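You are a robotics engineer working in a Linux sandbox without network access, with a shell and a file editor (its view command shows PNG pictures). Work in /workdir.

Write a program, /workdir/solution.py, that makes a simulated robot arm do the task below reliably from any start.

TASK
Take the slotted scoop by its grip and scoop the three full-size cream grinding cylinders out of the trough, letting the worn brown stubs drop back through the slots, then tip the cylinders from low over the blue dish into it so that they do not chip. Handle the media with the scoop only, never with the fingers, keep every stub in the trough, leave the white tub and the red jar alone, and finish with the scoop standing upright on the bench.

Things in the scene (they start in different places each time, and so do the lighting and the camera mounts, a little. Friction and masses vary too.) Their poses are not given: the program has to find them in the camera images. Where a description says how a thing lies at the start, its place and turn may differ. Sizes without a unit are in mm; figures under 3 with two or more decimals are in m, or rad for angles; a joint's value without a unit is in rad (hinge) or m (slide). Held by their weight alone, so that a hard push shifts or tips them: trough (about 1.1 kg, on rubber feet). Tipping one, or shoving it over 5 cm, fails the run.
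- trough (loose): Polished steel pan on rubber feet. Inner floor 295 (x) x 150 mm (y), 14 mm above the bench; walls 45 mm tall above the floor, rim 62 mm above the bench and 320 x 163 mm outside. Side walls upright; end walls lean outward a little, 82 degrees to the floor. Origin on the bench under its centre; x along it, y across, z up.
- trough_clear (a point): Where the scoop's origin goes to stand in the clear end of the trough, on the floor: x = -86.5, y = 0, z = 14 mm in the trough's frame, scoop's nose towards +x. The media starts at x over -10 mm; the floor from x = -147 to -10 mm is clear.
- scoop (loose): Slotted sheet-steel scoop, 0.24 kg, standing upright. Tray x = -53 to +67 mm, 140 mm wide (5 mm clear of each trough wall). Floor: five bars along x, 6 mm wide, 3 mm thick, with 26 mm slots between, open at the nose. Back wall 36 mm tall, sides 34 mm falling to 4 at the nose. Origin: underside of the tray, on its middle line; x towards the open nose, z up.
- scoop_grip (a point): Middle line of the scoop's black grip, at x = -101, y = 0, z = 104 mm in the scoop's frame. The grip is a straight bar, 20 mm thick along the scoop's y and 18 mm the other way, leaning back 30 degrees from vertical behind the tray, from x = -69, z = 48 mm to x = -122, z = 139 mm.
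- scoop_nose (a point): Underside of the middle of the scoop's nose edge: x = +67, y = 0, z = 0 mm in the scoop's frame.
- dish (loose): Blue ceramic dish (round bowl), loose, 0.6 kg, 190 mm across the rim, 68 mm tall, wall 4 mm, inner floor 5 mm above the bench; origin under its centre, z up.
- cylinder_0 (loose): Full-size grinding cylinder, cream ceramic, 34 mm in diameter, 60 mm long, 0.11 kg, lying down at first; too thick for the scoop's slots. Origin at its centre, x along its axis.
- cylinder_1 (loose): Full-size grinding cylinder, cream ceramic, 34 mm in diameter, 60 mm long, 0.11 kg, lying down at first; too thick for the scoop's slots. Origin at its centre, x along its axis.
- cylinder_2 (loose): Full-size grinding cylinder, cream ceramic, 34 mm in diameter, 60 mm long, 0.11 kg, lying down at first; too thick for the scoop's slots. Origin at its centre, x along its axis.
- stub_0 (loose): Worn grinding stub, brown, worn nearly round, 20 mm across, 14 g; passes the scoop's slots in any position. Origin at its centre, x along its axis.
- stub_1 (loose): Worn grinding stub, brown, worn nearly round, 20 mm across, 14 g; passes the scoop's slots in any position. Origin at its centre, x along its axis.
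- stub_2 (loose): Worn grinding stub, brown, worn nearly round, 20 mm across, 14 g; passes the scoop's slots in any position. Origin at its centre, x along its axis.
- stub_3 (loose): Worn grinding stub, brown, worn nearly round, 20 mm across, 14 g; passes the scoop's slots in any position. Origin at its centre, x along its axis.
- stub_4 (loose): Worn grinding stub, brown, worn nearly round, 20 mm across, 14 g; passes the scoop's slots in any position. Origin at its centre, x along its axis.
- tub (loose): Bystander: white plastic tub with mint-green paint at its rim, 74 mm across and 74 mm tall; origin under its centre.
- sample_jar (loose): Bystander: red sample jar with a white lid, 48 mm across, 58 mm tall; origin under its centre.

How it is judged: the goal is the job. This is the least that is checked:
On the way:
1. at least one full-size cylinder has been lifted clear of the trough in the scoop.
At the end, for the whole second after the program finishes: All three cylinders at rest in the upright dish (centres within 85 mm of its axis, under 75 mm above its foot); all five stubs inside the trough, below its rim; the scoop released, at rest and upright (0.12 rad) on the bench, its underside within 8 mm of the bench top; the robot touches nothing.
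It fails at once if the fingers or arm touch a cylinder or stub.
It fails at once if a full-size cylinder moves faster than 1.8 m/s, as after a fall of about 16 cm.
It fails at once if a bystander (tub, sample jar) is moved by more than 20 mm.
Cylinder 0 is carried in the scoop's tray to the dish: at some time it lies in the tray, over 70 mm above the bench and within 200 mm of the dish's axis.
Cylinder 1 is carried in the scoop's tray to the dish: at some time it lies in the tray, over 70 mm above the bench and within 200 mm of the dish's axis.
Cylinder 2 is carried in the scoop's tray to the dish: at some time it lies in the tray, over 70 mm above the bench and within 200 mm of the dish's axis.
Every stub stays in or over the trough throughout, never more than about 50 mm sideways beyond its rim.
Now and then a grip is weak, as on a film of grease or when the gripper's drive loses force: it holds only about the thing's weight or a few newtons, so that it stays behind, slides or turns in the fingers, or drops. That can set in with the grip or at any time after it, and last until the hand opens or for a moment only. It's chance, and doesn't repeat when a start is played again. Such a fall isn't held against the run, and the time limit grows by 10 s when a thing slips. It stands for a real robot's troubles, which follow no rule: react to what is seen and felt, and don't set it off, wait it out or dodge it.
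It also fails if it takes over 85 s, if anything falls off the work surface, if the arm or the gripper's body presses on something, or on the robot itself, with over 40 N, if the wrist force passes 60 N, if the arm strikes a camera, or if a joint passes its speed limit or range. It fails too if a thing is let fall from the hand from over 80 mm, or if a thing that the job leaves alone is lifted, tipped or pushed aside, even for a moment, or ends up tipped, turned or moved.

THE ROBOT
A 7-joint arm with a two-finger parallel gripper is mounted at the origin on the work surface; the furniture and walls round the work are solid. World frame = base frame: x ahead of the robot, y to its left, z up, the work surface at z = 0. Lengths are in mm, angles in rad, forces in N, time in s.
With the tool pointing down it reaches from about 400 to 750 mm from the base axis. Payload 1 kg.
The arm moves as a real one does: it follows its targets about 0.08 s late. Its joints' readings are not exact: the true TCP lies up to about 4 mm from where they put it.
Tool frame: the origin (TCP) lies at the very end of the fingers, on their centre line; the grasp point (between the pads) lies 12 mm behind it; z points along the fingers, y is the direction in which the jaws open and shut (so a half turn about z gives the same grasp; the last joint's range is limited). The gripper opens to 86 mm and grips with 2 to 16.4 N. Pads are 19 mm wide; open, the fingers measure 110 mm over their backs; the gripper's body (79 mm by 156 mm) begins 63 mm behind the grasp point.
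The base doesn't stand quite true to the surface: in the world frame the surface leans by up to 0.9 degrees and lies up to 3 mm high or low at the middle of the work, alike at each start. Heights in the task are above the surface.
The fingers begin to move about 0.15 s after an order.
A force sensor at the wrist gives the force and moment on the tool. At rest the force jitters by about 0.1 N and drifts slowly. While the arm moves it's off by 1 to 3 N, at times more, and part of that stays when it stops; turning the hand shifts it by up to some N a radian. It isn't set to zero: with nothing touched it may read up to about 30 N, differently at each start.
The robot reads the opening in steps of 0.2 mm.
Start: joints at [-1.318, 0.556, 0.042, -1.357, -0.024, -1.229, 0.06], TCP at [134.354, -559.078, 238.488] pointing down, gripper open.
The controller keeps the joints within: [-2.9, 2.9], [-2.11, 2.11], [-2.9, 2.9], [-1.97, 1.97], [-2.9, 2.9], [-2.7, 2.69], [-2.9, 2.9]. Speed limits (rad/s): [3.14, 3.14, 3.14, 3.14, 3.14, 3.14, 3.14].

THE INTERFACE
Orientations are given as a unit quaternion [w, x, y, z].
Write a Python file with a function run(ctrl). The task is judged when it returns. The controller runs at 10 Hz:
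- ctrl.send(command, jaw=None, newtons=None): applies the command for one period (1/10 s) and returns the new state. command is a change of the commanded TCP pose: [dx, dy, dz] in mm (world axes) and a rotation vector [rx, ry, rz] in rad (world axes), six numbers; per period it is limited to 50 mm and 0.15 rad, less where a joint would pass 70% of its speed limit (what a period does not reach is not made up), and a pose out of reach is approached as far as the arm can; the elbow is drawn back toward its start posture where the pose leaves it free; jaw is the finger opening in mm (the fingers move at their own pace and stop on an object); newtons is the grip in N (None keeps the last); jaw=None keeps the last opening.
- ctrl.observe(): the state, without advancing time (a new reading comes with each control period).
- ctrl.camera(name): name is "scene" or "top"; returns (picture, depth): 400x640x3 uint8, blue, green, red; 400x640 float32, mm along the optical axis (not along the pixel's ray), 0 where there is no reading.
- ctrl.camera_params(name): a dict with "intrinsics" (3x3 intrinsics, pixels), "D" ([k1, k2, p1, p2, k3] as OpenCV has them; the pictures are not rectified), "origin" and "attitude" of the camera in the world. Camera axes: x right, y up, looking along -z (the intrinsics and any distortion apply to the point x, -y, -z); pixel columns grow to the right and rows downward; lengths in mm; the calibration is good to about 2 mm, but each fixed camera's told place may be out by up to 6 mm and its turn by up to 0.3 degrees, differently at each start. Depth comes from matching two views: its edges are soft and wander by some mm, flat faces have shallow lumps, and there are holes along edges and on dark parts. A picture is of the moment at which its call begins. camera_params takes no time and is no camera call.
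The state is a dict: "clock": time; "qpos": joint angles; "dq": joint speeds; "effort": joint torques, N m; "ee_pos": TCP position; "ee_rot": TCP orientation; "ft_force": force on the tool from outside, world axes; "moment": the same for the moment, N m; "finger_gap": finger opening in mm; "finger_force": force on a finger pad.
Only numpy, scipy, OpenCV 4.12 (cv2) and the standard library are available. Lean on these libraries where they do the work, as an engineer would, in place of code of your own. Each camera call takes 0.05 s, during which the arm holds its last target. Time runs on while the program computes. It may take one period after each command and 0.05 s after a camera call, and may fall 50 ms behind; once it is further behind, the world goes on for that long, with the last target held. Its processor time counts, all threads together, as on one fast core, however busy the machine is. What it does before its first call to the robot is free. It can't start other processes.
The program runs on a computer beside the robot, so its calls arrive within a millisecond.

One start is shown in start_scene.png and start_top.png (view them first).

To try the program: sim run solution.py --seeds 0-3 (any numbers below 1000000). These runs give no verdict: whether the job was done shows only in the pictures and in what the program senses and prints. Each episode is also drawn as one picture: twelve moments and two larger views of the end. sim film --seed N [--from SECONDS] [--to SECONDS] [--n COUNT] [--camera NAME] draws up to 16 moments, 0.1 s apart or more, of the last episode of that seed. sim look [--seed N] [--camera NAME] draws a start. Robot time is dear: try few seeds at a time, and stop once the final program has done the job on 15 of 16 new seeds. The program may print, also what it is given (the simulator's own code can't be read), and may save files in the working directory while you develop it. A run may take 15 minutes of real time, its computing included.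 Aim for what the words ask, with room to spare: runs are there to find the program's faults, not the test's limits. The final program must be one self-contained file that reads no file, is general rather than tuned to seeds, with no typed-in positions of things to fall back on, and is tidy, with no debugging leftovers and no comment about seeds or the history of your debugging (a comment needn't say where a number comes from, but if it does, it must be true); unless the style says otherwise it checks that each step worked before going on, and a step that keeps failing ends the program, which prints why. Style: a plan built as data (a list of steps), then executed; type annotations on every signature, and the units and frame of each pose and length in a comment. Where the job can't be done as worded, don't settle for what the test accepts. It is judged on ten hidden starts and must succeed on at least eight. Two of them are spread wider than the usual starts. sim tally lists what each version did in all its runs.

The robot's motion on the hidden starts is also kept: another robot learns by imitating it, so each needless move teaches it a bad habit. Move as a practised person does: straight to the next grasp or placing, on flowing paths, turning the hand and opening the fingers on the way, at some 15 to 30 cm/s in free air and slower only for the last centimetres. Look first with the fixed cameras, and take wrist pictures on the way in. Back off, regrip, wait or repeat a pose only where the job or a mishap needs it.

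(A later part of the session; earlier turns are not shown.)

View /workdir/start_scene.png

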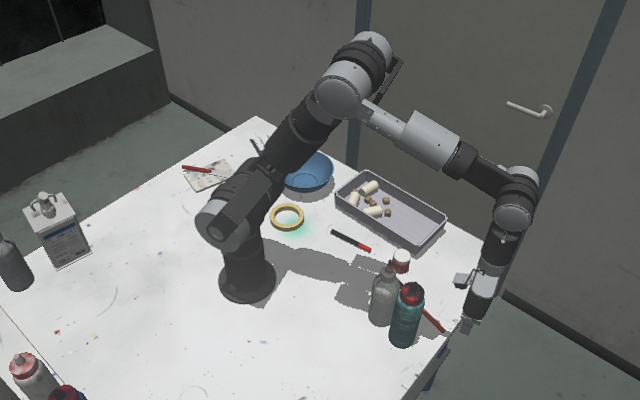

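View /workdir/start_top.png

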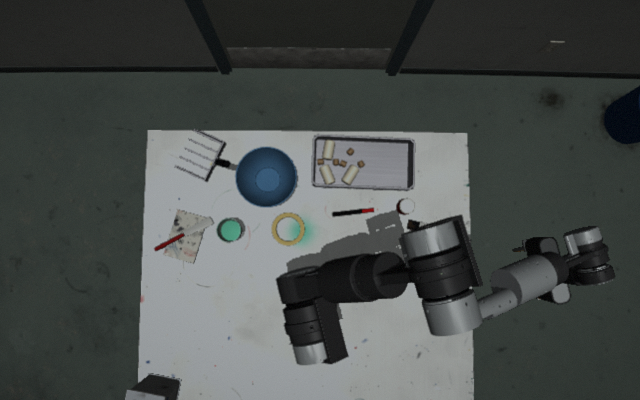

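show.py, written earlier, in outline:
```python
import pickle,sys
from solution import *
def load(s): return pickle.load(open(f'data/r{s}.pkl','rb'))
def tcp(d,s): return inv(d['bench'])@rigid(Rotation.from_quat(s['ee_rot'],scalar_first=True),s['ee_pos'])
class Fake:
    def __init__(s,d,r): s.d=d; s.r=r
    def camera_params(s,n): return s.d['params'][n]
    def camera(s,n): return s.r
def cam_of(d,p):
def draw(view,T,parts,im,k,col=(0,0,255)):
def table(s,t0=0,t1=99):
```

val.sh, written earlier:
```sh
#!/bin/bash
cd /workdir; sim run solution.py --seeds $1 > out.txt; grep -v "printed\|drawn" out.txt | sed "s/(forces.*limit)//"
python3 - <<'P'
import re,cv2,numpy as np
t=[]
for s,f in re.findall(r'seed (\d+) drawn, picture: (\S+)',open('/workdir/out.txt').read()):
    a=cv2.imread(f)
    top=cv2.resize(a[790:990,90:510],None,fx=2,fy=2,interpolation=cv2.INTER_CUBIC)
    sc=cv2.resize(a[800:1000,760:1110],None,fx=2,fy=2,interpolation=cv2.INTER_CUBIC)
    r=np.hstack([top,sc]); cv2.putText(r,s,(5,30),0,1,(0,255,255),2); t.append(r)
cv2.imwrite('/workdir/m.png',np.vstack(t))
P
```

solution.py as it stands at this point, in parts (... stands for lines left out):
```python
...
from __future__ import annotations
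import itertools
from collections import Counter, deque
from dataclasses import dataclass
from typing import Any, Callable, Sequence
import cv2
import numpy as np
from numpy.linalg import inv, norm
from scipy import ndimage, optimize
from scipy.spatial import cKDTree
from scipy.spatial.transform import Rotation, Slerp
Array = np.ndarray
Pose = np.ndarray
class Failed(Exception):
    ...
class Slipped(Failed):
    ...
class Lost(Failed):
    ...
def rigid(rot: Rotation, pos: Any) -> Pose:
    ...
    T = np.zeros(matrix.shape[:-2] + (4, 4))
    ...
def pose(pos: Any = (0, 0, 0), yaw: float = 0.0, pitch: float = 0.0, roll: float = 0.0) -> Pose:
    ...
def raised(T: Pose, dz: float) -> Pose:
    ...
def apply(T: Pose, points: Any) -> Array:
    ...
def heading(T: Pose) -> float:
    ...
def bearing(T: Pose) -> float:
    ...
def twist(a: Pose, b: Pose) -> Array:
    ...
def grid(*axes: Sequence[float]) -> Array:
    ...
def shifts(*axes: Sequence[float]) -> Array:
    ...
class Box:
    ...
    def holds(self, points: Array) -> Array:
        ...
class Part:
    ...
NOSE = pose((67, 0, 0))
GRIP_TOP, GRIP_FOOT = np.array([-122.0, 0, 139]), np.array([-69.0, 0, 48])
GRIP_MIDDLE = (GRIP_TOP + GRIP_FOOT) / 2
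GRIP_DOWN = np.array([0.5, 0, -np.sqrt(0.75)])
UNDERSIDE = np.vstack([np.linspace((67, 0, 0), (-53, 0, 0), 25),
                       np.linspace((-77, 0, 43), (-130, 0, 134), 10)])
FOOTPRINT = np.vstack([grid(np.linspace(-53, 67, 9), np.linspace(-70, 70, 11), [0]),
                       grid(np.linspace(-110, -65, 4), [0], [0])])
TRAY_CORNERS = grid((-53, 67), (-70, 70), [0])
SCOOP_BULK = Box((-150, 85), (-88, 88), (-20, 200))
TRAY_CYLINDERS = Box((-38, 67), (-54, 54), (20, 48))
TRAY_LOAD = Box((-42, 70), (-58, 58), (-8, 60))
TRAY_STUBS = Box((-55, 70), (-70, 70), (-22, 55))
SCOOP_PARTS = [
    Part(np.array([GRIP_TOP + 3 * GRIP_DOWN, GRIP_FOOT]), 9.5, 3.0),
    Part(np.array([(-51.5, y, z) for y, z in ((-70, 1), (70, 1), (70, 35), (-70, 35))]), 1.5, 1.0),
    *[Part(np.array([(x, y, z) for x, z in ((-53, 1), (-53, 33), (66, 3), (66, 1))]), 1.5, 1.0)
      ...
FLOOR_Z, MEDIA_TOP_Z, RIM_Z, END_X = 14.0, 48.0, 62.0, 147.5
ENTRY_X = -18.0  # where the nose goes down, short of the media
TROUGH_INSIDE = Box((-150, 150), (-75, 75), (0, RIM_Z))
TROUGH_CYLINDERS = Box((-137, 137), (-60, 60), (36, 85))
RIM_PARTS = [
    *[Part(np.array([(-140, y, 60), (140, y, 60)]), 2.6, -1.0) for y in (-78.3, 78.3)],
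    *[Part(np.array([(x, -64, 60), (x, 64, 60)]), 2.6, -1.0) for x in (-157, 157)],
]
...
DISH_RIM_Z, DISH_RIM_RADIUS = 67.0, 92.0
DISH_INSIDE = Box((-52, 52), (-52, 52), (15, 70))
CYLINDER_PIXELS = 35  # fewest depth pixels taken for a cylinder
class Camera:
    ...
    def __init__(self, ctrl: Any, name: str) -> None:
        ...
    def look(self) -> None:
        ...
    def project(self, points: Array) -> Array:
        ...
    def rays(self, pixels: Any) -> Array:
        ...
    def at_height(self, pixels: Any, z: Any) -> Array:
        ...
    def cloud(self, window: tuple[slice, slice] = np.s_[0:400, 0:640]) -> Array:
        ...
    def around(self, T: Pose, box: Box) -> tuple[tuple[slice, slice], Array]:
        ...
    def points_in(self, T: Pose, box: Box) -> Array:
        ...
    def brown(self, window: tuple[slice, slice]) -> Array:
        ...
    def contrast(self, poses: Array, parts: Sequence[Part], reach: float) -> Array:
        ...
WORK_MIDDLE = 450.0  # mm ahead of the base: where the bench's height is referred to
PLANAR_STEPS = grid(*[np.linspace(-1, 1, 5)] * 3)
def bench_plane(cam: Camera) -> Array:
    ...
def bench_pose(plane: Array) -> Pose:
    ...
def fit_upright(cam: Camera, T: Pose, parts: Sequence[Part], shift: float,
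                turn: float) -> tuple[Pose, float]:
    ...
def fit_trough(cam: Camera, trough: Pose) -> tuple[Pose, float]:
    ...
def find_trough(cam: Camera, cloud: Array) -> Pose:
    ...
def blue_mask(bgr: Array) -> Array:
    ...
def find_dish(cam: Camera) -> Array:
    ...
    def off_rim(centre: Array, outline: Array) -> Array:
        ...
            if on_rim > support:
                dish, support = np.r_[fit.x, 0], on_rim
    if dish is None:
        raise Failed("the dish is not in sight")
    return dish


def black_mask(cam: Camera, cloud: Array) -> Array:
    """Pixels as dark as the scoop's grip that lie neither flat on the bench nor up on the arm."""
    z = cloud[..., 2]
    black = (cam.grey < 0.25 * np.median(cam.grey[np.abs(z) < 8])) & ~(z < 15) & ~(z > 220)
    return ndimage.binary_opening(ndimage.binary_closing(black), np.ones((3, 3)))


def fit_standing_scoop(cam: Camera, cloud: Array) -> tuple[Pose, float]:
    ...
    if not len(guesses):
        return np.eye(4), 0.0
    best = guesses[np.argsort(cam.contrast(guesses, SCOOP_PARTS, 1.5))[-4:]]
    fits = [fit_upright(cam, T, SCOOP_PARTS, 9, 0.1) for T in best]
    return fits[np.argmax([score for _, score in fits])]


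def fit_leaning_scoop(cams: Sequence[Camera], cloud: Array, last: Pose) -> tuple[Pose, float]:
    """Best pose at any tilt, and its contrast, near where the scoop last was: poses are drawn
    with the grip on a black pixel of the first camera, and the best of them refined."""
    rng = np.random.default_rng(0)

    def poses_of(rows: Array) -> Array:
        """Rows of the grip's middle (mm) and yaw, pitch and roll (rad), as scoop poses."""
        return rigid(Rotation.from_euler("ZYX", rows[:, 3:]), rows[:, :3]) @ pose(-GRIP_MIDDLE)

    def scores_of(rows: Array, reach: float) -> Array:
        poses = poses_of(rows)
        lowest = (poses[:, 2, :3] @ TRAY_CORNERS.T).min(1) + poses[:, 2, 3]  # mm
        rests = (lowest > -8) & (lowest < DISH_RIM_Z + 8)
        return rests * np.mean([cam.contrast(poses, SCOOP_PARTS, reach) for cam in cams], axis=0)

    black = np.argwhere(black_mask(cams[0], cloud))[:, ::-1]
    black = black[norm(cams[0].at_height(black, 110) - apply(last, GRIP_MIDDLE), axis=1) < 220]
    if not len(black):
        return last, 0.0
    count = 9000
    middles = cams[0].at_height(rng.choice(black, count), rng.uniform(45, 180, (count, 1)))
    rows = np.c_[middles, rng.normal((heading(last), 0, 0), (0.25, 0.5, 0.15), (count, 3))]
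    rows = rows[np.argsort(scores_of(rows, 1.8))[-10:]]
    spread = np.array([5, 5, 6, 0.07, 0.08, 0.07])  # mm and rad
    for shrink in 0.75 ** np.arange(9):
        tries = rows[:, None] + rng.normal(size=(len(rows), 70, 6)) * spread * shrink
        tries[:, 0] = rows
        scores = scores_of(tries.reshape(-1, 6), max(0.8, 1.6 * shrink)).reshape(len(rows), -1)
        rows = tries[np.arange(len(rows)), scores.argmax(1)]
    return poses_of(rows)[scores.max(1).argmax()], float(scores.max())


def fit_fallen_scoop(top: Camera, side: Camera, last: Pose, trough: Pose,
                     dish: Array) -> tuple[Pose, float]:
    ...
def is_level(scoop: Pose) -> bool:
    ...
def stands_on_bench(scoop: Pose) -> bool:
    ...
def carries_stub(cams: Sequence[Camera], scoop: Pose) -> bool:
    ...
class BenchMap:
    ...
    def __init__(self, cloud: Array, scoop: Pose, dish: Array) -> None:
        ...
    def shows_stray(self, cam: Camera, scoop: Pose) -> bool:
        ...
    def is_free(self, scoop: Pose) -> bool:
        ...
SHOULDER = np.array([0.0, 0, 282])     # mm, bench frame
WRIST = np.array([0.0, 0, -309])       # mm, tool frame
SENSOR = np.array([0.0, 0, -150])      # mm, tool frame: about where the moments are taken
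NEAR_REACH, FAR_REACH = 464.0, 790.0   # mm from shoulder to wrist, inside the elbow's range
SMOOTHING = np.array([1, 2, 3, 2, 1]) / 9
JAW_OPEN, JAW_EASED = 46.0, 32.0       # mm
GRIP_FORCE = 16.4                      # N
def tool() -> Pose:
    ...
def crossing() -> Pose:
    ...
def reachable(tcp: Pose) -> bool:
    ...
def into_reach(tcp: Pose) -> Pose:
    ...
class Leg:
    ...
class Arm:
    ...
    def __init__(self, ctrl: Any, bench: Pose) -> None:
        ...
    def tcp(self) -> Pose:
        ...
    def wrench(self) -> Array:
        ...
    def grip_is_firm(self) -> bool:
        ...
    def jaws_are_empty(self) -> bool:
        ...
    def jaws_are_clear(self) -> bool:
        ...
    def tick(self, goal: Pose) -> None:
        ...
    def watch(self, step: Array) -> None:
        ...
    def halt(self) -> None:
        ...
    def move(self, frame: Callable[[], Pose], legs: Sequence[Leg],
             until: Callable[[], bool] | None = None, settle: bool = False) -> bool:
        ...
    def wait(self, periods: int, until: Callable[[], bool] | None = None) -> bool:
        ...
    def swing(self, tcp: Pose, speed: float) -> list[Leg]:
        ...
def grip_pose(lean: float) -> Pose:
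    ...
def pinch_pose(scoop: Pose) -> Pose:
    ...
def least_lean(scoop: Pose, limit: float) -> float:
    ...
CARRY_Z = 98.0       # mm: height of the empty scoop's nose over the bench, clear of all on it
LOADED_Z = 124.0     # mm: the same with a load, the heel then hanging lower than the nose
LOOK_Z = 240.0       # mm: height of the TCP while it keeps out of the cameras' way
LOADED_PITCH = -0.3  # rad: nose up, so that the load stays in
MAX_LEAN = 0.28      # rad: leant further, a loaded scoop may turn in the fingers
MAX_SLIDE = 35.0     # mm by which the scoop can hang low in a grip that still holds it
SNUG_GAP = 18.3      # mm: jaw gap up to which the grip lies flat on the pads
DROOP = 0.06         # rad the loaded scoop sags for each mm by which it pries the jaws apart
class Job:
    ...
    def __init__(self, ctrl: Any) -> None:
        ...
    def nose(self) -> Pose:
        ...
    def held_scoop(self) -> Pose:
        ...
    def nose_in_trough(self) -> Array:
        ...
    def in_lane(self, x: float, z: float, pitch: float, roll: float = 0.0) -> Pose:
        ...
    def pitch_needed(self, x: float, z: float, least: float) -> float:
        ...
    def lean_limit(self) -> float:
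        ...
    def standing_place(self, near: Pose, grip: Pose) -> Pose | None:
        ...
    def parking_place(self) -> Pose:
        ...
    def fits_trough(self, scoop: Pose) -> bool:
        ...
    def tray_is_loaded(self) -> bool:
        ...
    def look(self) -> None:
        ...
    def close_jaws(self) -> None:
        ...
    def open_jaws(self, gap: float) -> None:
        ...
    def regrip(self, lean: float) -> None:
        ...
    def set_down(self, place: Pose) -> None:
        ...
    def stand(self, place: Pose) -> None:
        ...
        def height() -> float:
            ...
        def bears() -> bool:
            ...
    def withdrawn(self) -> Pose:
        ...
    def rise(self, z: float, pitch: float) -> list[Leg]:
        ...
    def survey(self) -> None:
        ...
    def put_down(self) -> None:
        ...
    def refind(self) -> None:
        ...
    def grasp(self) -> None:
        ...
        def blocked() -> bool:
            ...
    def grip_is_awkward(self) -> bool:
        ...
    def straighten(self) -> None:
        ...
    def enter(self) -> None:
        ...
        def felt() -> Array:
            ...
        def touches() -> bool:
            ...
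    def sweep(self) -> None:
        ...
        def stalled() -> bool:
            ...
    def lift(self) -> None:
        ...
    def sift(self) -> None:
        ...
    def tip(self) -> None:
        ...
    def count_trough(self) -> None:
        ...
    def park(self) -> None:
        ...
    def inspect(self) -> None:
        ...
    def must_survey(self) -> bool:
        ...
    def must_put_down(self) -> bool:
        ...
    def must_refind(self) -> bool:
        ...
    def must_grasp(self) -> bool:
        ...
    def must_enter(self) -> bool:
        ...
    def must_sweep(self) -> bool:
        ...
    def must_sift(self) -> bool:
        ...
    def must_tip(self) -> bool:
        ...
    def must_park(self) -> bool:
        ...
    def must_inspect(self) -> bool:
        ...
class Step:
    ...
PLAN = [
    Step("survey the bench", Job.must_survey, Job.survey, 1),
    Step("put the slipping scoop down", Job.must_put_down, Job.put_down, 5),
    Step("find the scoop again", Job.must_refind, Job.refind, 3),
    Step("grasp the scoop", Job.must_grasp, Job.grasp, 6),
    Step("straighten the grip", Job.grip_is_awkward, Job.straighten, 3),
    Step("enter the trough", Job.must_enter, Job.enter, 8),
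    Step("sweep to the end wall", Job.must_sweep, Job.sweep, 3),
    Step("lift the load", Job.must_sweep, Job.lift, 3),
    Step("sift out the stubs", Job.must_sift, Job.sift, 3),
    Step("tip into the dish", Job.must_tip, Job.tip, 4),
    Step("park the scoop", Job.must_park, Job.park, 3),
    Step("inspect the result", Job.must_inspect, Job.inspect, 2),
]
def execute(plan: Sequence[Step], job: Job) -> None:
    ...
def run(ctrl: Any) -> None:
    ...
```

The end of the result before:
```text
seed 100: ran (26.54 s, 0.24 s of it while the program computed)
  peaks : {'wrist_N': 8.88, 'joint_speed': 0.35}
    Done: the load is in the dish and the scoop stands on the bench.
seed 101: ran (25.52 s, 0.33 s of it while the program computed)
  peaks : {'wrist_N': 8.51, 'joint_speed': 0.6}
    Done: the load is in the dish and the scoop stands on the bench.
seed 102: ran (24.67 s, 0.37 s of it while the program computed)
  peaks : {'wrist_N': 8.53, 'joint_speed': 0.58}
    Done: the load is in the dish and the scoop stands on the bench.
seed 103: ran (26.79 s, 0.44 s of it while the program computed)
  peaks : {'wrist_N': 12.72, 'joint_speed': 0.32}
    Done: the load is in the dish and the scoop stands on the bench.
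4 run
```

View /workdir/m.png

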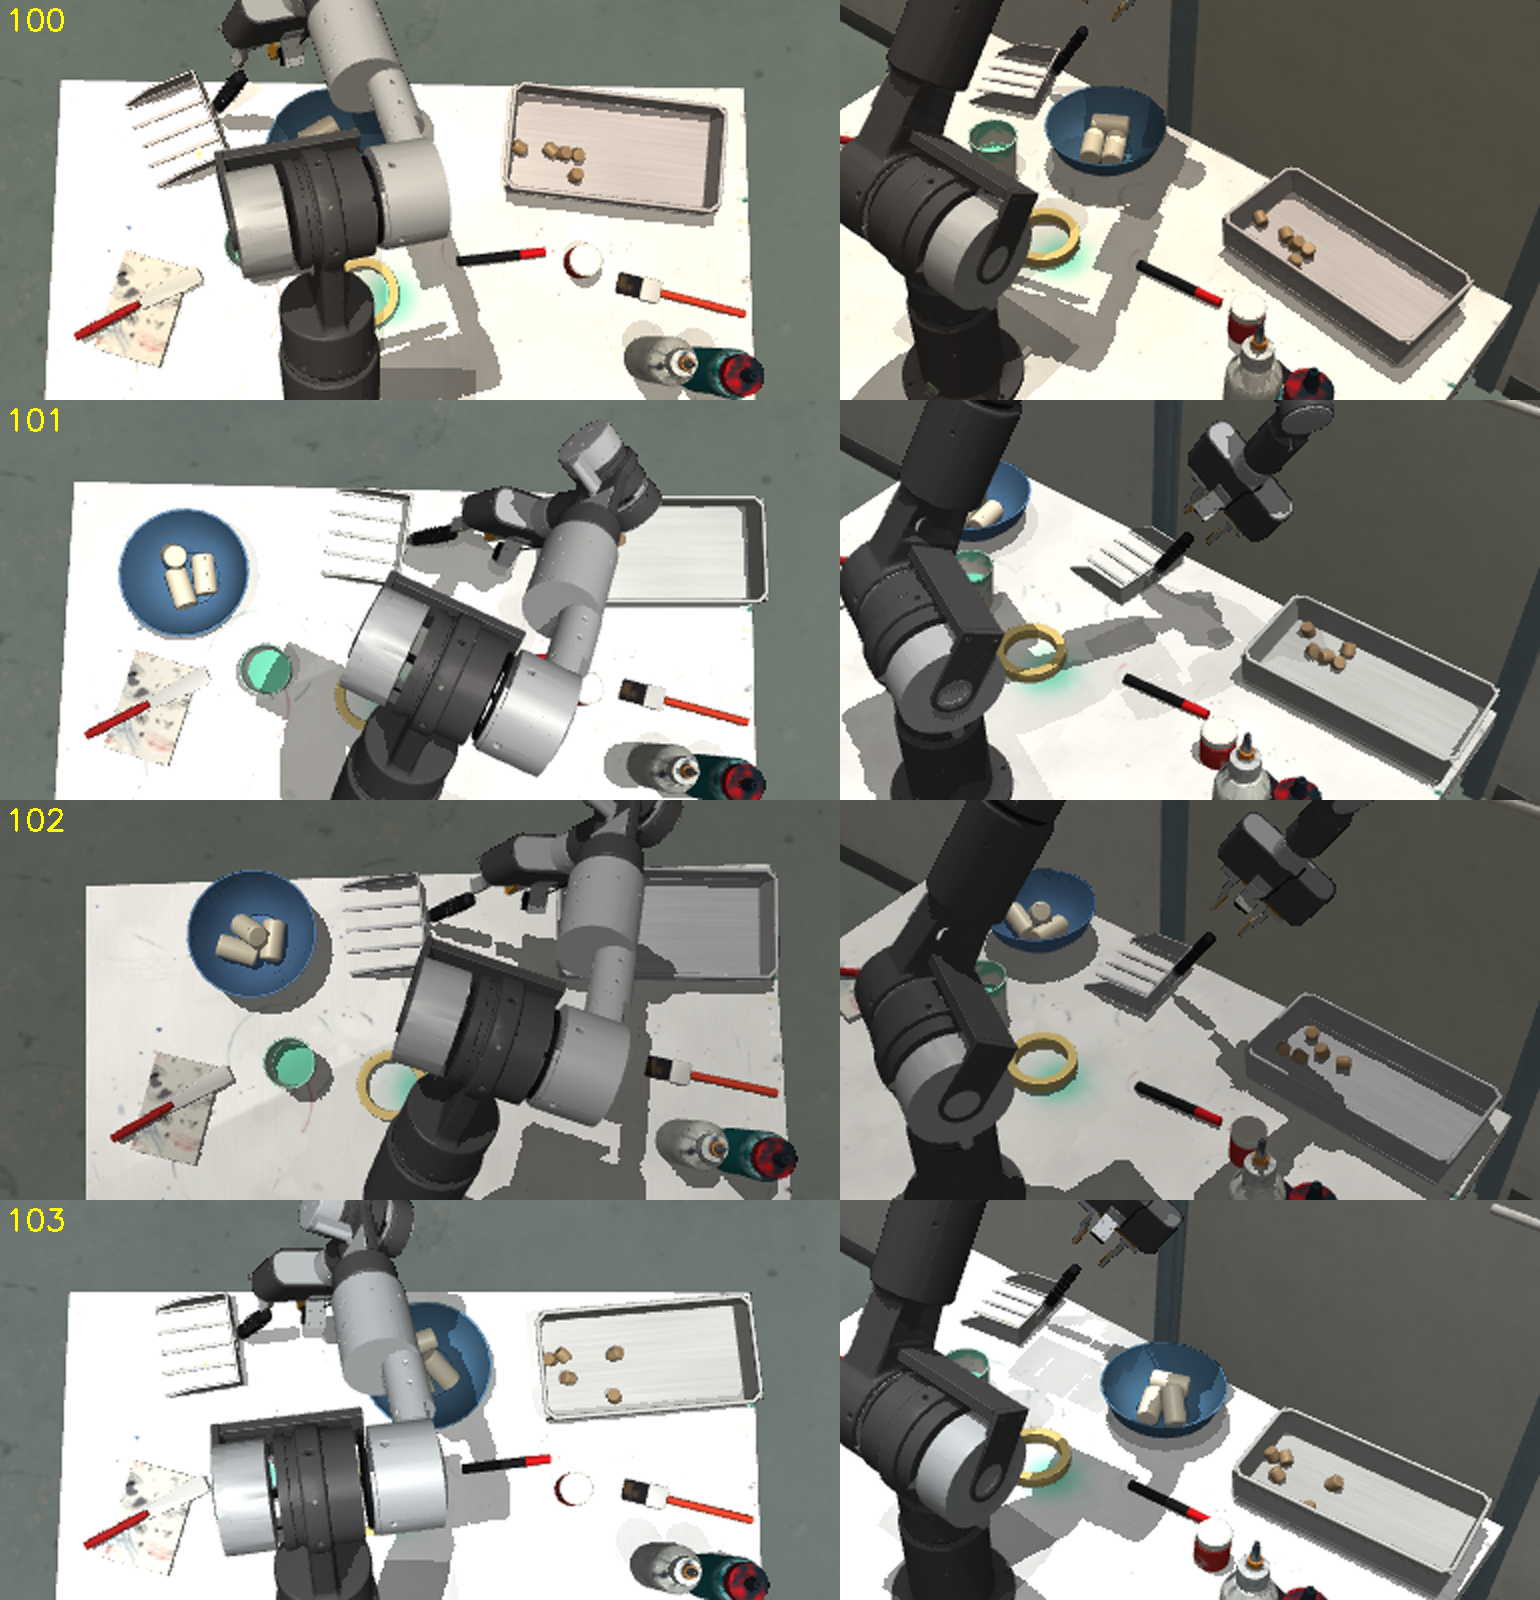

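```bash
cd /workdir && ./val.sh 104-107
```

View /workdir/m.png

```text
seed 104: ran (26.51 s, 0.36 s of it while the program computed)
  peaks : {'wrist_N': 8.03, 'joint_speed': 0.29}
    Done: the load is in the dish and the scoop stands on the bench.
seed 105: ran (25.11 s, 0.41 s of it while the program computed)
  peaks : {'wrist_N': 8.82, 'joint_speed': 0.66}
    Done: the load is in the dish and the scoop stands on the bench.
seed 106: ran (1.92 s, 0.52 s of it while the program computed)
  peaks : {'wrist_N': 0.17, 'joint_speed': 0.0}
    0.1 s, survey the bench: no upright scoop is in sight
    Giving up: could not survey the bench.
seed 107: ran (24.95 s, 0.35 s of it while the program computed)
  peaks : {'wrist_N': 8.5, 'joint_speed': 0.62}
    Done: the load is in the dish and the scoop stands on the bench.
4 run
```

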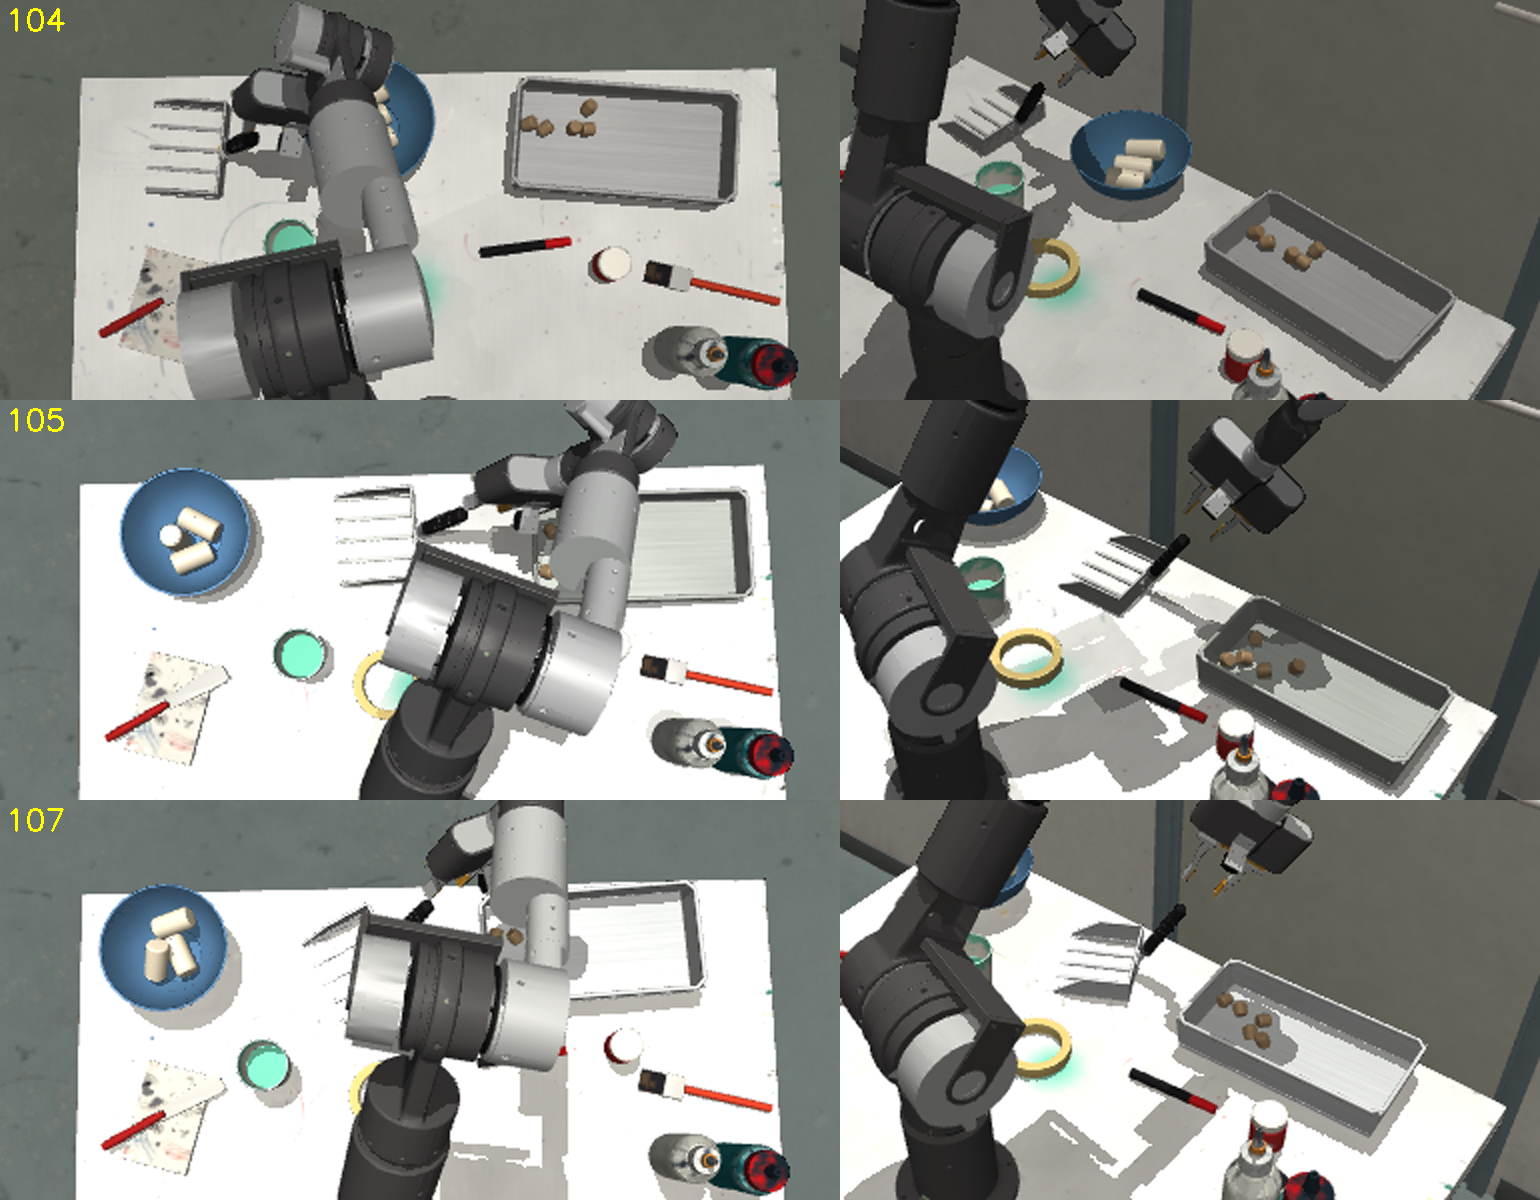

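```bash
cd /workdir && mkdir -p st && cat > probe2.py <<'E'
import pickle
def run(ctrl):
    P={n:ctrl.camera_params(n) for n in('top','scene')}
    st=dict(ctrl.observe())
    d=dict(params=P,pics=[('s',n,st,ctrl.camera(n),{}) for n in('top','scene')])
    key='%d_%d_%d'%tuple(P['top']['origin'][i]*10 for i in range(3))
    pickle.dump(d,open(f'st/k{key}.pkl','wb')); print('rec',key)
E
cat > pr.sh <<'E'
cd /workdir; sim run probe2.py --seeds $1 > pout.txt; python3 - <<'P'
import re,os
for l in open('pout.txt'):
    m=re.match(r'seed (\d+):',l)
    if m: seed=m.group(1)
    m=re.search(r'rec (\S+)',l)
    if m: os.rename(f'st/k{m.group(1)}.pkl',f'st/s{seed}.pkl')
P
E
bash pr.sh 106,200-215; tail -1 pout.txt; bash pr.sh 216-231;  bash pr.sh 232-247; ls st | wc -l
cat > t14.py <<'E'
from show import *
import glob,time
class F2:
    def __init__(s,d): s.d=d
    def camera_params(s,n): return s.d['params'][n]
    def camera(s,n): return [p for p in s.d['pics'] if p[1]==n][0][3]
    def observe(s): return s.d['pics'][0][2]
def allstarts():
    for f in sorted(glob.glob('st/s*.pkl')): yield f[4:-4],pickle.load(open(f,'rb'))
    for s in (0,3,4,5,8,9,10,11,12,13,14,15): yield str(s),load(s)
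if __name__=='__main__':
  tiles=[]
  for s,d in allstarts():
    j=Job(F2(d)); err=''
    try: j.survey()
    except Failed as e: err=str(e)
    c=j.top; S=j.scoop; T=j.trough
    ss=c.contrast(S[None],SCOOP_PARTS,.8)[0]; ts=fit_trough(c,T)[1]; t2,s2=fit_trough(j.side,T)
    try: lean=least_lean(S,j.lean_limit())
    except Failed: lean=9
    print(s,'T',T[:2,3].round(),'%.2f %.2f %.2f'%(heading(T),ts,s2),'S',S[:2,3].round(),'%.2f %.2f'%(heading(S),ss),'D',j.dish[:2].round(),'lean %.2f lim %.2f'%(lean,j.lean_limit()),err)
    k=2; im=cv2.resize(c.bgr,None,fx=k,fy=k,interpolation=cv2.INTER_CUBIC); draw(c,S,SCOOP_PARTS,im,k); draw(c,T,RIM_PARTS,im,k,(0,255,0))
    cv2.circle(im,tuple((c.project(apply(T,[120,0,14]))*k).astype(int)),3,(0,255,0),-1)
    cv2.circle(im,tuple((c.project(j.dish+(0,0,67))*k).astype(int)),3,(0,255,255),-1)
    im=cv2.getRectSubPix(im,(660,190),tuple(map(float,c.project(np.array([450,0,30.]))*k))); cv2.putText(im,s,(3,18),0,.6,(0,255,255),2); tiles.append(im)
  while len(tiles)%3: tiles.append(tiles[0]*0)
  rows=[np.hstack(tiles[i:i+3]) for i in range(0,len(tiles),3)]
  for k in range(0,len(rows),7): cv2.imwrite(f'sv{k//7}.png',np.vstack(rows[k:k+7]))
E
python3 t14.py
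```

```text
17 run
49
106 T [ 431. -278.] 1.56 0.25 0.30 S [793. 769.] -0.82 0.19 D [461.  92.] lean 9.00 lim 0.28 no upright scoop is in sight
200 T [ 438. -238.] 1.49 0.31 0.48 S [456. 348.] 1.45 0.45 D [430.  99.] lean 0.08 lim 0.28 
201 T [ 442. -288.] 1.59 0.30 0.50 S [463. 350.] 1.62 0.43 D [448.  12.] lean 0.00 lim 0.28 
202 T [ 426. -280.] 1.50 0.29 0.37 S [459. 104.] 1.75 0.56 D [463. 378.] lean 0.00 lim 0.28 
203 T [ 453. -275.] 1.51 0.22 0.26 S [448. 372.] 1.51 0.40 D [425. 147.] lean 0.04 lim 0.28 
204 T [ 467. -196.] 1.51 0.36 0.33 S [435. 326.] 1.34 0.36 D [487. 110.] lean 0.28 lim 0.28 
205 T [ 460. -262.] 1.49 0.24 0.20 S [451. 325.] 1.16 0.32 D [452.  77.] lean 0.40 lim 0.28 
206 T [ 422. -311.] 1.53 0.28 0.37 S [455. 114.] 1.93 0.45 D [392. 282.] lean 0.00 lim 0.28 
207 T [ 423. -320.] 1.60 0.37 0.40 S [459. 129.] 1.35 0.44 D [445. 444.] lean 0.14 lim 0.28 
208 T [ 478. -258.] 1.58 0.33 0.42 S [446.  66.] 2.02 0.53 D [437. 356.] lean 0.00 lim 0.28 
209 T [ 429. -345.] 1.45 0.37 0.36 S [433.  84.] 1.78 0.43 D [440. 437.] lean 0.00 lim 0.28 
210 T [ 447. -243.] 1.60 0.28 0.48 S [468.  97.] 1.53 0.40 D [481. 439.] lean 0.00 lim 0.28 
211 T [ 442. -277.] 1.60 0.31 0.27 S [442. 373.] 1.64 0.40 D [413.  61.] lean 0.00 lim 0.28 
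212 T [ 464. -326.] 1.62 0.36 0.39 S [441. 110.] 1.69 0.50 D [416. 318.] lean 0.00 lim 0.06 
213 T [ 468. -226.] 1.55 0.45 0.47 S [447. 368.] 1.17 0.34 D [411. 148.] lean 0.38 lim 0.28 
214 T [ 434. -268.] 1.66 0.21 0.51 S [453.  98.] 1.09 0.38 D [461. 360.] lean 0.38 lim 0.28 
215 T [ 464. -260.] 1.64 0.37 0.32 S [456. 324.] 1.65 0.51 D [466.  40.] lean 0.00 lim 0.28 
216 T [ 449. -283.] 1.59 0.33 0.42 S [427.  71.] 1.55 0.44 D [466. 318.] lean 0.02 lim 0.28 
217 T [0. 0.] -0.00 0.06 0.03 S [0. 0.] -0.00 -0.01 D [0. 0.] lean 9.00 lim -0.28 the trough with its media is not in sight
218 T [ 448. -222.] 1.60 0.34 0.40 S [465.  86.] 1.19 0.47 D [405. 265.] lean 0.22 lim 0.28 
219 T [ 466. -199.] 1.69 0.36 0.46 S [803. 464.] -0.88 0.15 D [421. 309.] lean 0.48 lim 0.28 no upright scoop is in sight
220 T [ 445. -271.] 1.67 0.27 0.44 S [471.  71.] 2.06 0.44 D [405. 453.] lean 0.00 lim 0.28 
221 T [ 466. -165.] 1.60 0.29 0.41 S [448. 369.] 1.27 0.43 D [448. 135.] lean 0.26 lim 0.28 
222 T [ 456. -253.] 1.66 0.24 0.45 S [475. 328.] 1.61 0.49 D [412. 120.] lean 0.00 lim 0.28 
223 T [ 448. -340.] 1.53 0.36 0.26 S [447. 119.] 1.72 0.49 D [449. 369.] lean 0.00 lim 0.16 
224 T [ 422. -259.] 1.48 0.27 0.47 S [460. 363.] 2.00 0.49 D [449. 113.] lean 0.00 lim 0.28 
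225 T [ 428. -320.] 1.50 0.29 0.38 S [467. 381.] 1.79 0.56 D [419. 150.] lean 0.00 lim 0.28 
226 T [ 471. -174.] 1.65 0.41 0.48 S [464. 322.] 1.13 0.33 D [485. 112.] lean 0.38 lim 0.28 
227 T [ 451. -323.] 1.53 0.31 0.33 S [429.  69.] 2.05 0.43 D [400. 315.] lean 0.00 lim 0.22 
228 T [ 445. -247.] 1.52 0.29 0.37 S [468. 341.] 2.03 0.46 D [469.  62.] lean 0.00 lim 0.28 
229 T [ 441. -256.] 1.52 0.24 0.37 S [462. 344.] 1.43 0.38 D [441.  94.] lean 0.08 lim 0.28 
230 T [ 433. -246.] 1.69 0.27 0.43 S [447. 127.] 1.97 0.49 D [487. 365.] lean 0.00 lim 0.28 
231 T [ 461. -225.] 1.55 0.32 0.42 S [480.  75.] 1.19 0.45 D [443. 287.] lean 0.16 lim 0.28 
232 T [ 434. -291.] 1.51 0.29 0.49 S [447. 331.] 1.44 0.35 D [428. 101.] lean 0.14 lim 0.28 
233 T [ 472. -332.] 1.56 0.51 0.32 S [435. 363.] 1.45 0.35 D [453. 113.] lean 0.14 lim 0.06 
234 T [ 442. -313.] 1.53 0.23 0.15 S [455.  94.] 1.24 0.31 D [473. 379.] lean 0.22 lim 0.28 
235 T [ 449. -336.] 1.48 0.25 0.37 S [463. 104.] 1.43 0.47 D [491. 457.] lean 0.04 lim 0.22 
236 T [ 426. -318.] 1.54 0.33 0.49 S [432.  99.] 1.85 0.41 D [451. 331.] lean 0.00 lim 0.28 
237 T [ 464. -215.] 1.63 0.35 0.41 S [469. 323.] 1.32 0.48 D [468.  99.] lean 0.18 lim 0.28 
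238 T [ 456. -290.] 1.62 0.28 0.40 S [434. 364.] 1.63 0.46 D [407. 134.] lean 0.00 lim 0.28 
239 T [ 457. -214.] 1.55 0.43 0.51 S [474. 329.] 1.13 0.43 D [458. 109.] lean 0.34 lim 0.28 
240 T [ 456. -282.] 1.55 0.41 0.48 S [453. 324.] 1.79 0.57 D [437.  59.] lean 0.00 lim 0.28 
241 T [ 437. -278.] 1.56 0.29 0.30 S [445.  68.] 1.56 0.45 D [410. 363.] lean 0.00 lim 0.28 
242 T [ 461. -319.] 1.49 0.39 0.49 S [467. 343.] 1.71 0.56 D [434.  91.] lean 0.00 lim 0.24 
243 T [ 427. -286.] 1.67 0.31 0.46 S [441. 338.] 1.83 0.44 D [493.  41.] lean 0.00 lim 0.28 
244 T [ 461. -195.] 1.60 0.38 0.42 S [462.  93.] 1.23 0.38 D [384. 330.] lean 0.20 lim 0.28 
245 T [ 427. -318.] 1.48 0.28 0.46 S [458. 344.] 1.34 0.35 D [413. 109.] lean 0.18 lim 0.28 
246 T [ 458. -356.] 1.62 0.36 0.40 S [445.  70.] 2.04 0.54 D [391. 334.] lean -0.06 lim -0.06 
247 T [ 451. -312.] 1.59 0.30 0.35 S [447. 349.] 1.80 0.49 D [450. -11.] lean 0.00 lim 0.24 
0 T [ 449. -190.] 1.45 0.33 0.46 S [458. 111.] 1.80 0.50 D [480. 443.] lean 0.00 lim 0.28 
3 T [ 476. -254.] 1.59 0.35 0.51 S [467.  69.] 1.23 0.47 D [430. 358.] lean 0.16 lim 0.28 
4 T [ 403. -333.] 1.46 0.36 0.36 S [468.  92.] 1.25 0.39 D [426. 344.] lean 0.18 lim 0.28 
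5 T [ 457. -279.] 1.52 0.38 0.56 S [432. 341.] 1.12 0.34 D [485. 147.] lean 0.52 lim 0.28 
8 T [ 445. -307.] 1.64 0.30 0.47 S [476. 339.] 1.45 0.40 D [467.  29.] lean 0.02 lim 0.24 
9 T [ 465. -187.] 1.63 0.43 0.48 S [466. 374.] 1.99 0.47 D [446. 139.] lean 0.00 lim 0.28 
10 T [ 438. -248.] 1.48 0.25 0.35 S [452. 124.] 1.91 0.48 D [384. 292.] lean 0.00 lim 0.28 
11 T [ 451. -141.] 1.46 0.44 0.39 S [424. 371.] 1.21 0.37 D [422. 153.] lean 0.42 lim 0.28 
12 T [ 440. -216.] 1.49 0.37 0.51 S [472. 110.] 1.19 0.39 D [475. 316.] lean 0.22 lim 0.28 
13 T [ 463. -257.] 1.51 0.34 0.48 S [477. 120.] 1.07 0.36 D [403. 459.] lean 0.34 lim 0.28 
14 T [ 457. -342.] 1.66 0.44 0.32 S [459. 359.] 1.79 0.50 D [442.  76.] lean -0.02 lim -0.02 
15 T [ 441. -270.] 1.46 0.37 0.56 S [457. 328.] 1.43 0.36 D [468. 119.] lean 0.12 lim 0.28
```

```bash
cd /workdir && python3 - <<'E'
from t14 import *
rows=[]
for s in (106,219,217):
    d=pickle.load(open(f'st/s{s}.pkl','rb')); j=Job(F2(d)); c=j.top; P=c.cloud()
    w=np.s_[130:260,130:520]
    z=cv2.applyColorMap(np.clip(np.nan_to_num(P[...,2])*2.5,0,255).astype(np.uint8),cv2.COLORMAP_TURBO); z[np.isnan(P[...,2])]=255
    b=c.bgr.copy(); m=black_mask(c,P); z[m]=(255,0,255)
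    print(s,np.median(c.grey[np.abs(P[...,2])<8]))
    rows.append(np.hstack([cv2.resize(x[w],None,fx=2.5,fy=2.5,interpolation=cv2.INTER_NEAREST) for x in (b,z)]))
cv2.imwrite('m.png',np.vstack(rows))
E
```

View /workdir/m.png

```text
106 156.54713
219 140.88245
217 157.99904
```

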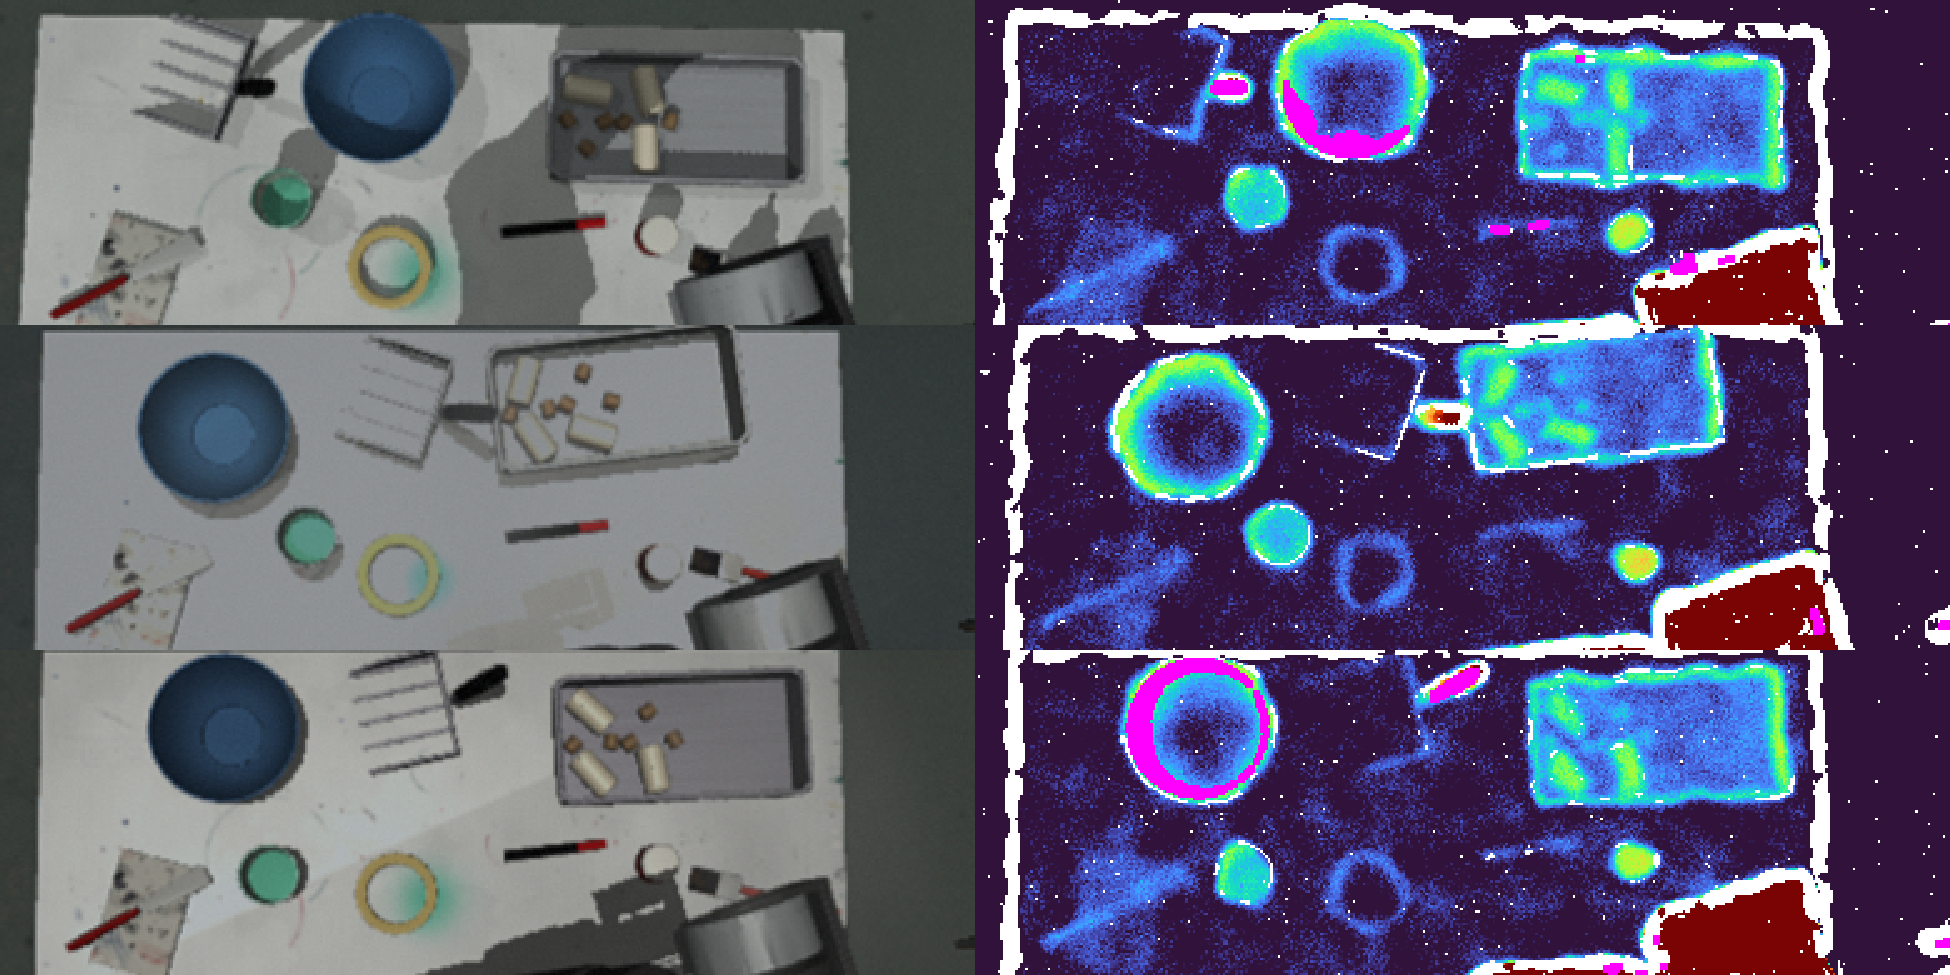

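```bash
cd /workdir && python3 - <<'E'
s=open('solution.py').read()
def rep(a,b,n=1):
    global s
    assert s.count(a)==n,(s.count(a),a)
    s=s.replace(a,b)
def between(a,b,new):
    global s
    i=s.index(a); j=s.index(b,i); s=s[:i]+new+s[j:]
between('def black_mask(','def fit_leaning_scoop(','''def grip_likeness(cam: Camera, cloud: Array) -> Array:
    """For each pixel, how far (0 to 1) it looks like the scoop's grip: a narrow thing, darker than
    its surroundings, within the arm's reach, and neither flat on the bench nor up on the arm."""
    z = cloud[..., 2]
    surroundings = cv2.morphologyEx(cam.grey, cv2.MORPH_CLOSE, np.ones((13, 13)))
    likeness = cv2.blur((1 - cam.grey / (surroundings + 1)) * ~((z < 35) | (z > 220)), (5, 5))
    rows, columns = np.nonzero(likeness > 0.1)
    radii = norm(cam.at_height(np.c_[columns, rows], GRIP_MIDDLE[2])[:, :2], axis=1)  # mm
    likeness[rows, columns] *= (radii > 280) & (radii < 800)
    return likeness


def fit_standing_scoop(cam: Camera, cloud: Array) -> tuple[Pose, float]:
    """Best pose, and its contrast, for the scoop standing on the bench: every heading is tried
    round each of the most grip-like spots."""
    likeness = grip_likeness(cam, cloud)
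    peaks = np.argwhere((likeness == cv2.dilate(likeness, np.ones((21, 21)))) & (likeness > 0.1))
    peaks = peaks[np.argsort(-likeness[tuple(peaks.T)])[:6]]
    turns = rigid(Rotation.from_euler("z", np.arange(0, 2 * np.pi, 0.1)[:, None]), (0, 0, 0))
    on_grip = [pose(-(GRIP_MIDDLE + along * GRIP_DOWN)) for along in (-30, -10, 10)]
    fits = [(np.eye(4), 0.0)]
    for peak in peaks:
        guesses = np.concatenate([pose(cam.at_height(peak[::-1], -T[2, 3])) @ turns @ T for T in on_grip])
        best = guesses[cam.contrast(guesses, SCOOP_PARTS, 1.5).argmax()]
        fits.append(fit_upright(cam, best, SCOOP_PARTS, 9, 0.1))
    return fits[np.argmax([score for _, score in fits])]


''')
rep("with the grip on a black pixel of the first camera","with the grip on a grip-like pixel of the first camera")
rep('''    black = np.argwhere(black_mask(cams[0], cloud))[:, ::-1]
    black = black[norm(cams[0].at_height(black, 110) - apply(last, GRIP_MIDDLE), axis=1) < 220]
    if not len(black):
''','''    pixels = np.argwhere(grip_likeness(cams[0], cloud) > 0.33)[:, ::-1]
    pixels = pixels[norm(cams[0].at_height(pixels, 110) - apply(last, GRIP_MIDDLE), axis=1) < 220]
    if not len(pixels):
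''')
rep("rng.choice(black, count)","rng.choice(pixels, count)")
open('solution.py','w').write(s)
E
python3 - <<'E'
from t14 import *
import solution
for s,d in allstarts():
    j=Job(F2(d)); c=j.top; P=c.cloud()
    t=time.process_time(); S,sc=fit_standing_scoop(c,P); t=time.process_time()-t
    L=grip_likeness(c,P); u=c.project(apply(S,GRIP_MIDDLE)).round().astype(int)
    g=L[u[1]-6:u[1]+7,u[0]-6:u[0]+7].max(); pk=L[(L==cv2.dilate(L,np.ones((21,21))))&(L>.1)]
    L2=L.copy()
    print(s,S[:2,3].round(),'%.2f sc %.2f like %.2f rank %d t %.2f'%(heading(S),sc,g,(pk>g).sum(),t))
d=pickle.load(open('st/s217.pkl','rb')); j=Job(F2(d)); c=j.top
of=solution.fit_trough
def ft(c,T):
    r=of(c,T); print('guess',T[:2,3],heading(T),'->',r[0][:2,3],heading(r[0]),r[1],'side',[ (x[0][:2,3],x[1]) for x in [of(j.side,T)]]); 
    w,p=c.around(r[0],TROUGH_INSIDE); print((c.brown(w)&TROUGH_INSIDE.holds(p)).sum()); return r
solution.fit_trough=ft
try: find_trough(c,c.cloud())
except Failed as e: print(e)
E
```

```text
106 [477. 321.] 1.26 sc 0.36 like 0.92 rank 0 t 0.12
200 [454. 346.] 1.45 sc 0.45 like 0.95 rank 0 t 0.14
201 [464. 352.] 1.62 sc 0.43 like 0.95 rank 0 t 0.13
202 [459. 102.] 1.75 sc 0.56 like 0.95 rank 0 t 0.13
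203 [444. 377.] 1.51 sc 0.40 like 0.94 rank 0 t 0.13
204 [436. 325.] 1.34 sc 0.36 like 0.95 rank 0 t 0.13
205 [ 128. -254.] 1.78 sc 0.21 like 0.30 rank 25 t 0.12
206 [459. 113.] 1.93 sc 0.45 like 0.81 rank 0 t 0.13
207 [456. 115.] 1.37 sc 0.39 like 0.95 rank 0 t 0.13
208 [443.  68.] 2.02 sc 0.53 like 0.93 rank 0 t 0.14
209 [432.  77.] 1.78 sc 0.43 like 0.82 rank 0 t 0.11
210 [470.  88.] 1.53 sc 0.40 like 0.96 rank 0 t 0.11
211 [444. 374.] 1.64 sc 0.40 like 0.95 rank 0 t 0.11
212 [444. 110.] 1.69 sc 0.50 like 0.77 rank 0 t 0.11
213 [444. 371.] 1.17 sc 0.34 like 0.81 rank 0 t 0.11
214 [449.  98.] 1.09 sc 0.38 like 0.77 rank 0 t 0.11
215 [455. 326.] 1.65 sc 0.51 like 0.96 rank 0 t 0.11
216 [428.  73.] 1.55 sc 0.42 like 0.95 rank 0 t 0.11
217 [477.  69.] 1.79 sc 0.50 like 0.95 rank 0 t 0.11
218 [462.  82.] 1.19 sc 0.47 like 0.94 rank 0 t 0.11
219 [466.  87.] 1.25 sc 0.25 like 0.63 rank 2 t 0.11
220 [470.  72.] 2.06 sc 0.44 like 0.79 rank 0 t 0.11
221 [443. 373.] 1.27 sc 0.43 like 0.82 rank 0 t 0.11
222 [474. 322.] 1.61 sc 0.49 like 0.80 rank 0 t 0.11
223 [447. 119.] 1.72 sc 0.49 like 0.95 rank 0 t 0.11
224 [464. 362.] 2.00 sc 0.49 like 0.83 rank 0 t 0.15
225 [466. 377.] 1.79 sc 0.57 like 0.95 rank 0 t 0.15
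226 [468. 322.] 1.12 sc 0.33 like 0.81 rank 1 t 0.15
227 [425.  68.] 2.04 sc 0.43 like 0.80 rank 0 t 0.15
228 [466. 339.] 2.03 sc 0.46 like 0.87 rank 0 t 0.15
229 [457. 346.] 1.43 sc 0.38 like 0.86 rank 0 t 0.12
230 [447. 120.] 1.97 sc 0.49 like 0.95 rank 0 t 0.11
231 [486.  73.] 1.20 sc 0.45 like 0.81 rank 0 t 0.11
232 [442. 331.] 1.44 sc 0.35 like 0.95 rank 0 t 0.10
233 [432. 369.] 1.46 sc 0.35 like 0.95 rank 0 t 0.16
234 [455.  94.] 1.23 sc 0.31 like 0.94 rank 0 t 0.10
235 [468. 104.] 1.43 sc 0.47 like 0.83 rank 0 t 0.11
236 [432.  98.] 1.85 sc 0.41 like 0.93 rank 0 t 0.10
237 [466. 326.] 1.31 sc 0.49 like 0.94 rank 0 t 0.11
238 [430. 359.] 1.63 sc 0.46 like 0.95 rank 0 t 0.11
239 [479. 328.] 1.13 sc 0.43 like 0.95 rank 0 t 0.12
240 [450. 320.] 1.79 sc 0.57 like 0.95 rank 0 t 0.11
241 [448.  72.] 1.56 sc 0.45 like 0.95 rank 0 t 0.10
242 [465. 340.] 1.71 sc 0.56 like 0.94 rank 0 t 0.10
243 [442. 342.] 1.84 sc 0.44 like 0.95 rank 0 t 0.10
244 [465.  91.] 1.23 sc 0.38 like 0.94 rank 0 t 0.11
245 [455. 346.] 1.34 sc 0.35 like 0.77 rank 0 t 0.11
246 [445.  68.] 2.04 sc 0.54 like 0.94 rank 0 t 0.11
247 [449. 340.] 1.82 sc 0.51 like 0.95 rank 0 t 0.11
0 [462. 111.] 1.80 sc 0.50 like 0.93 rank 0 t 0.11
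3 [468.  61.] 1.23 sc 0.47 like 0.95 rank 0 t 0.16
4 [467.  92.] 1.25 sc 0.39 like 0.94 rank 0 t 0.10
5 [432. 340.] 1.11 sc 0.34 like 0.93 rank 0 t 0.11
8 [473. 338.] 1.44 sc 0.40 like 0.94 rank 0 t 0.10
9 [472. 374.] 1.99 sc 0.47 like 0.95 rank 0 t 0.12
10 [451. 123.] 1.91 sc 0.48 like 0.82 rank 0 t 0.11
11 [426. 372.] 1.22 sc 0.37 like 0.91 rank 0 t 0.11
12 [474. 114.] 1.19 sc 0.39 like 0.96 rank 0 t 0.11
13 [480. 120.] 1.08 sc 0.36 like 0.80 rank 0 t 0.11
14 [459. 358.] 1.79 sc 0.50 like 0.94 rank 0 t 0.16
15 [457. 331.] 1.43 sc 0.36 like 0.79 rank 0 t 0.16
guess [ 438. -282.] 1.5707963267948963 -> [ 440.9  -278.12] 1.6109793392948966 0.1768577068479473 side [(array([ 434.47, -277.85]), 0.4596953832139599)]
137
guess [ 438. -276.] 1.6231562043547263 -> [ 440.84 -278.19] 1.609420566854726 0.17675931200939823 side [(array([ 434.48, -277.85]), 0.45978366285199546)]
137
the trough with its media is not in sight
```

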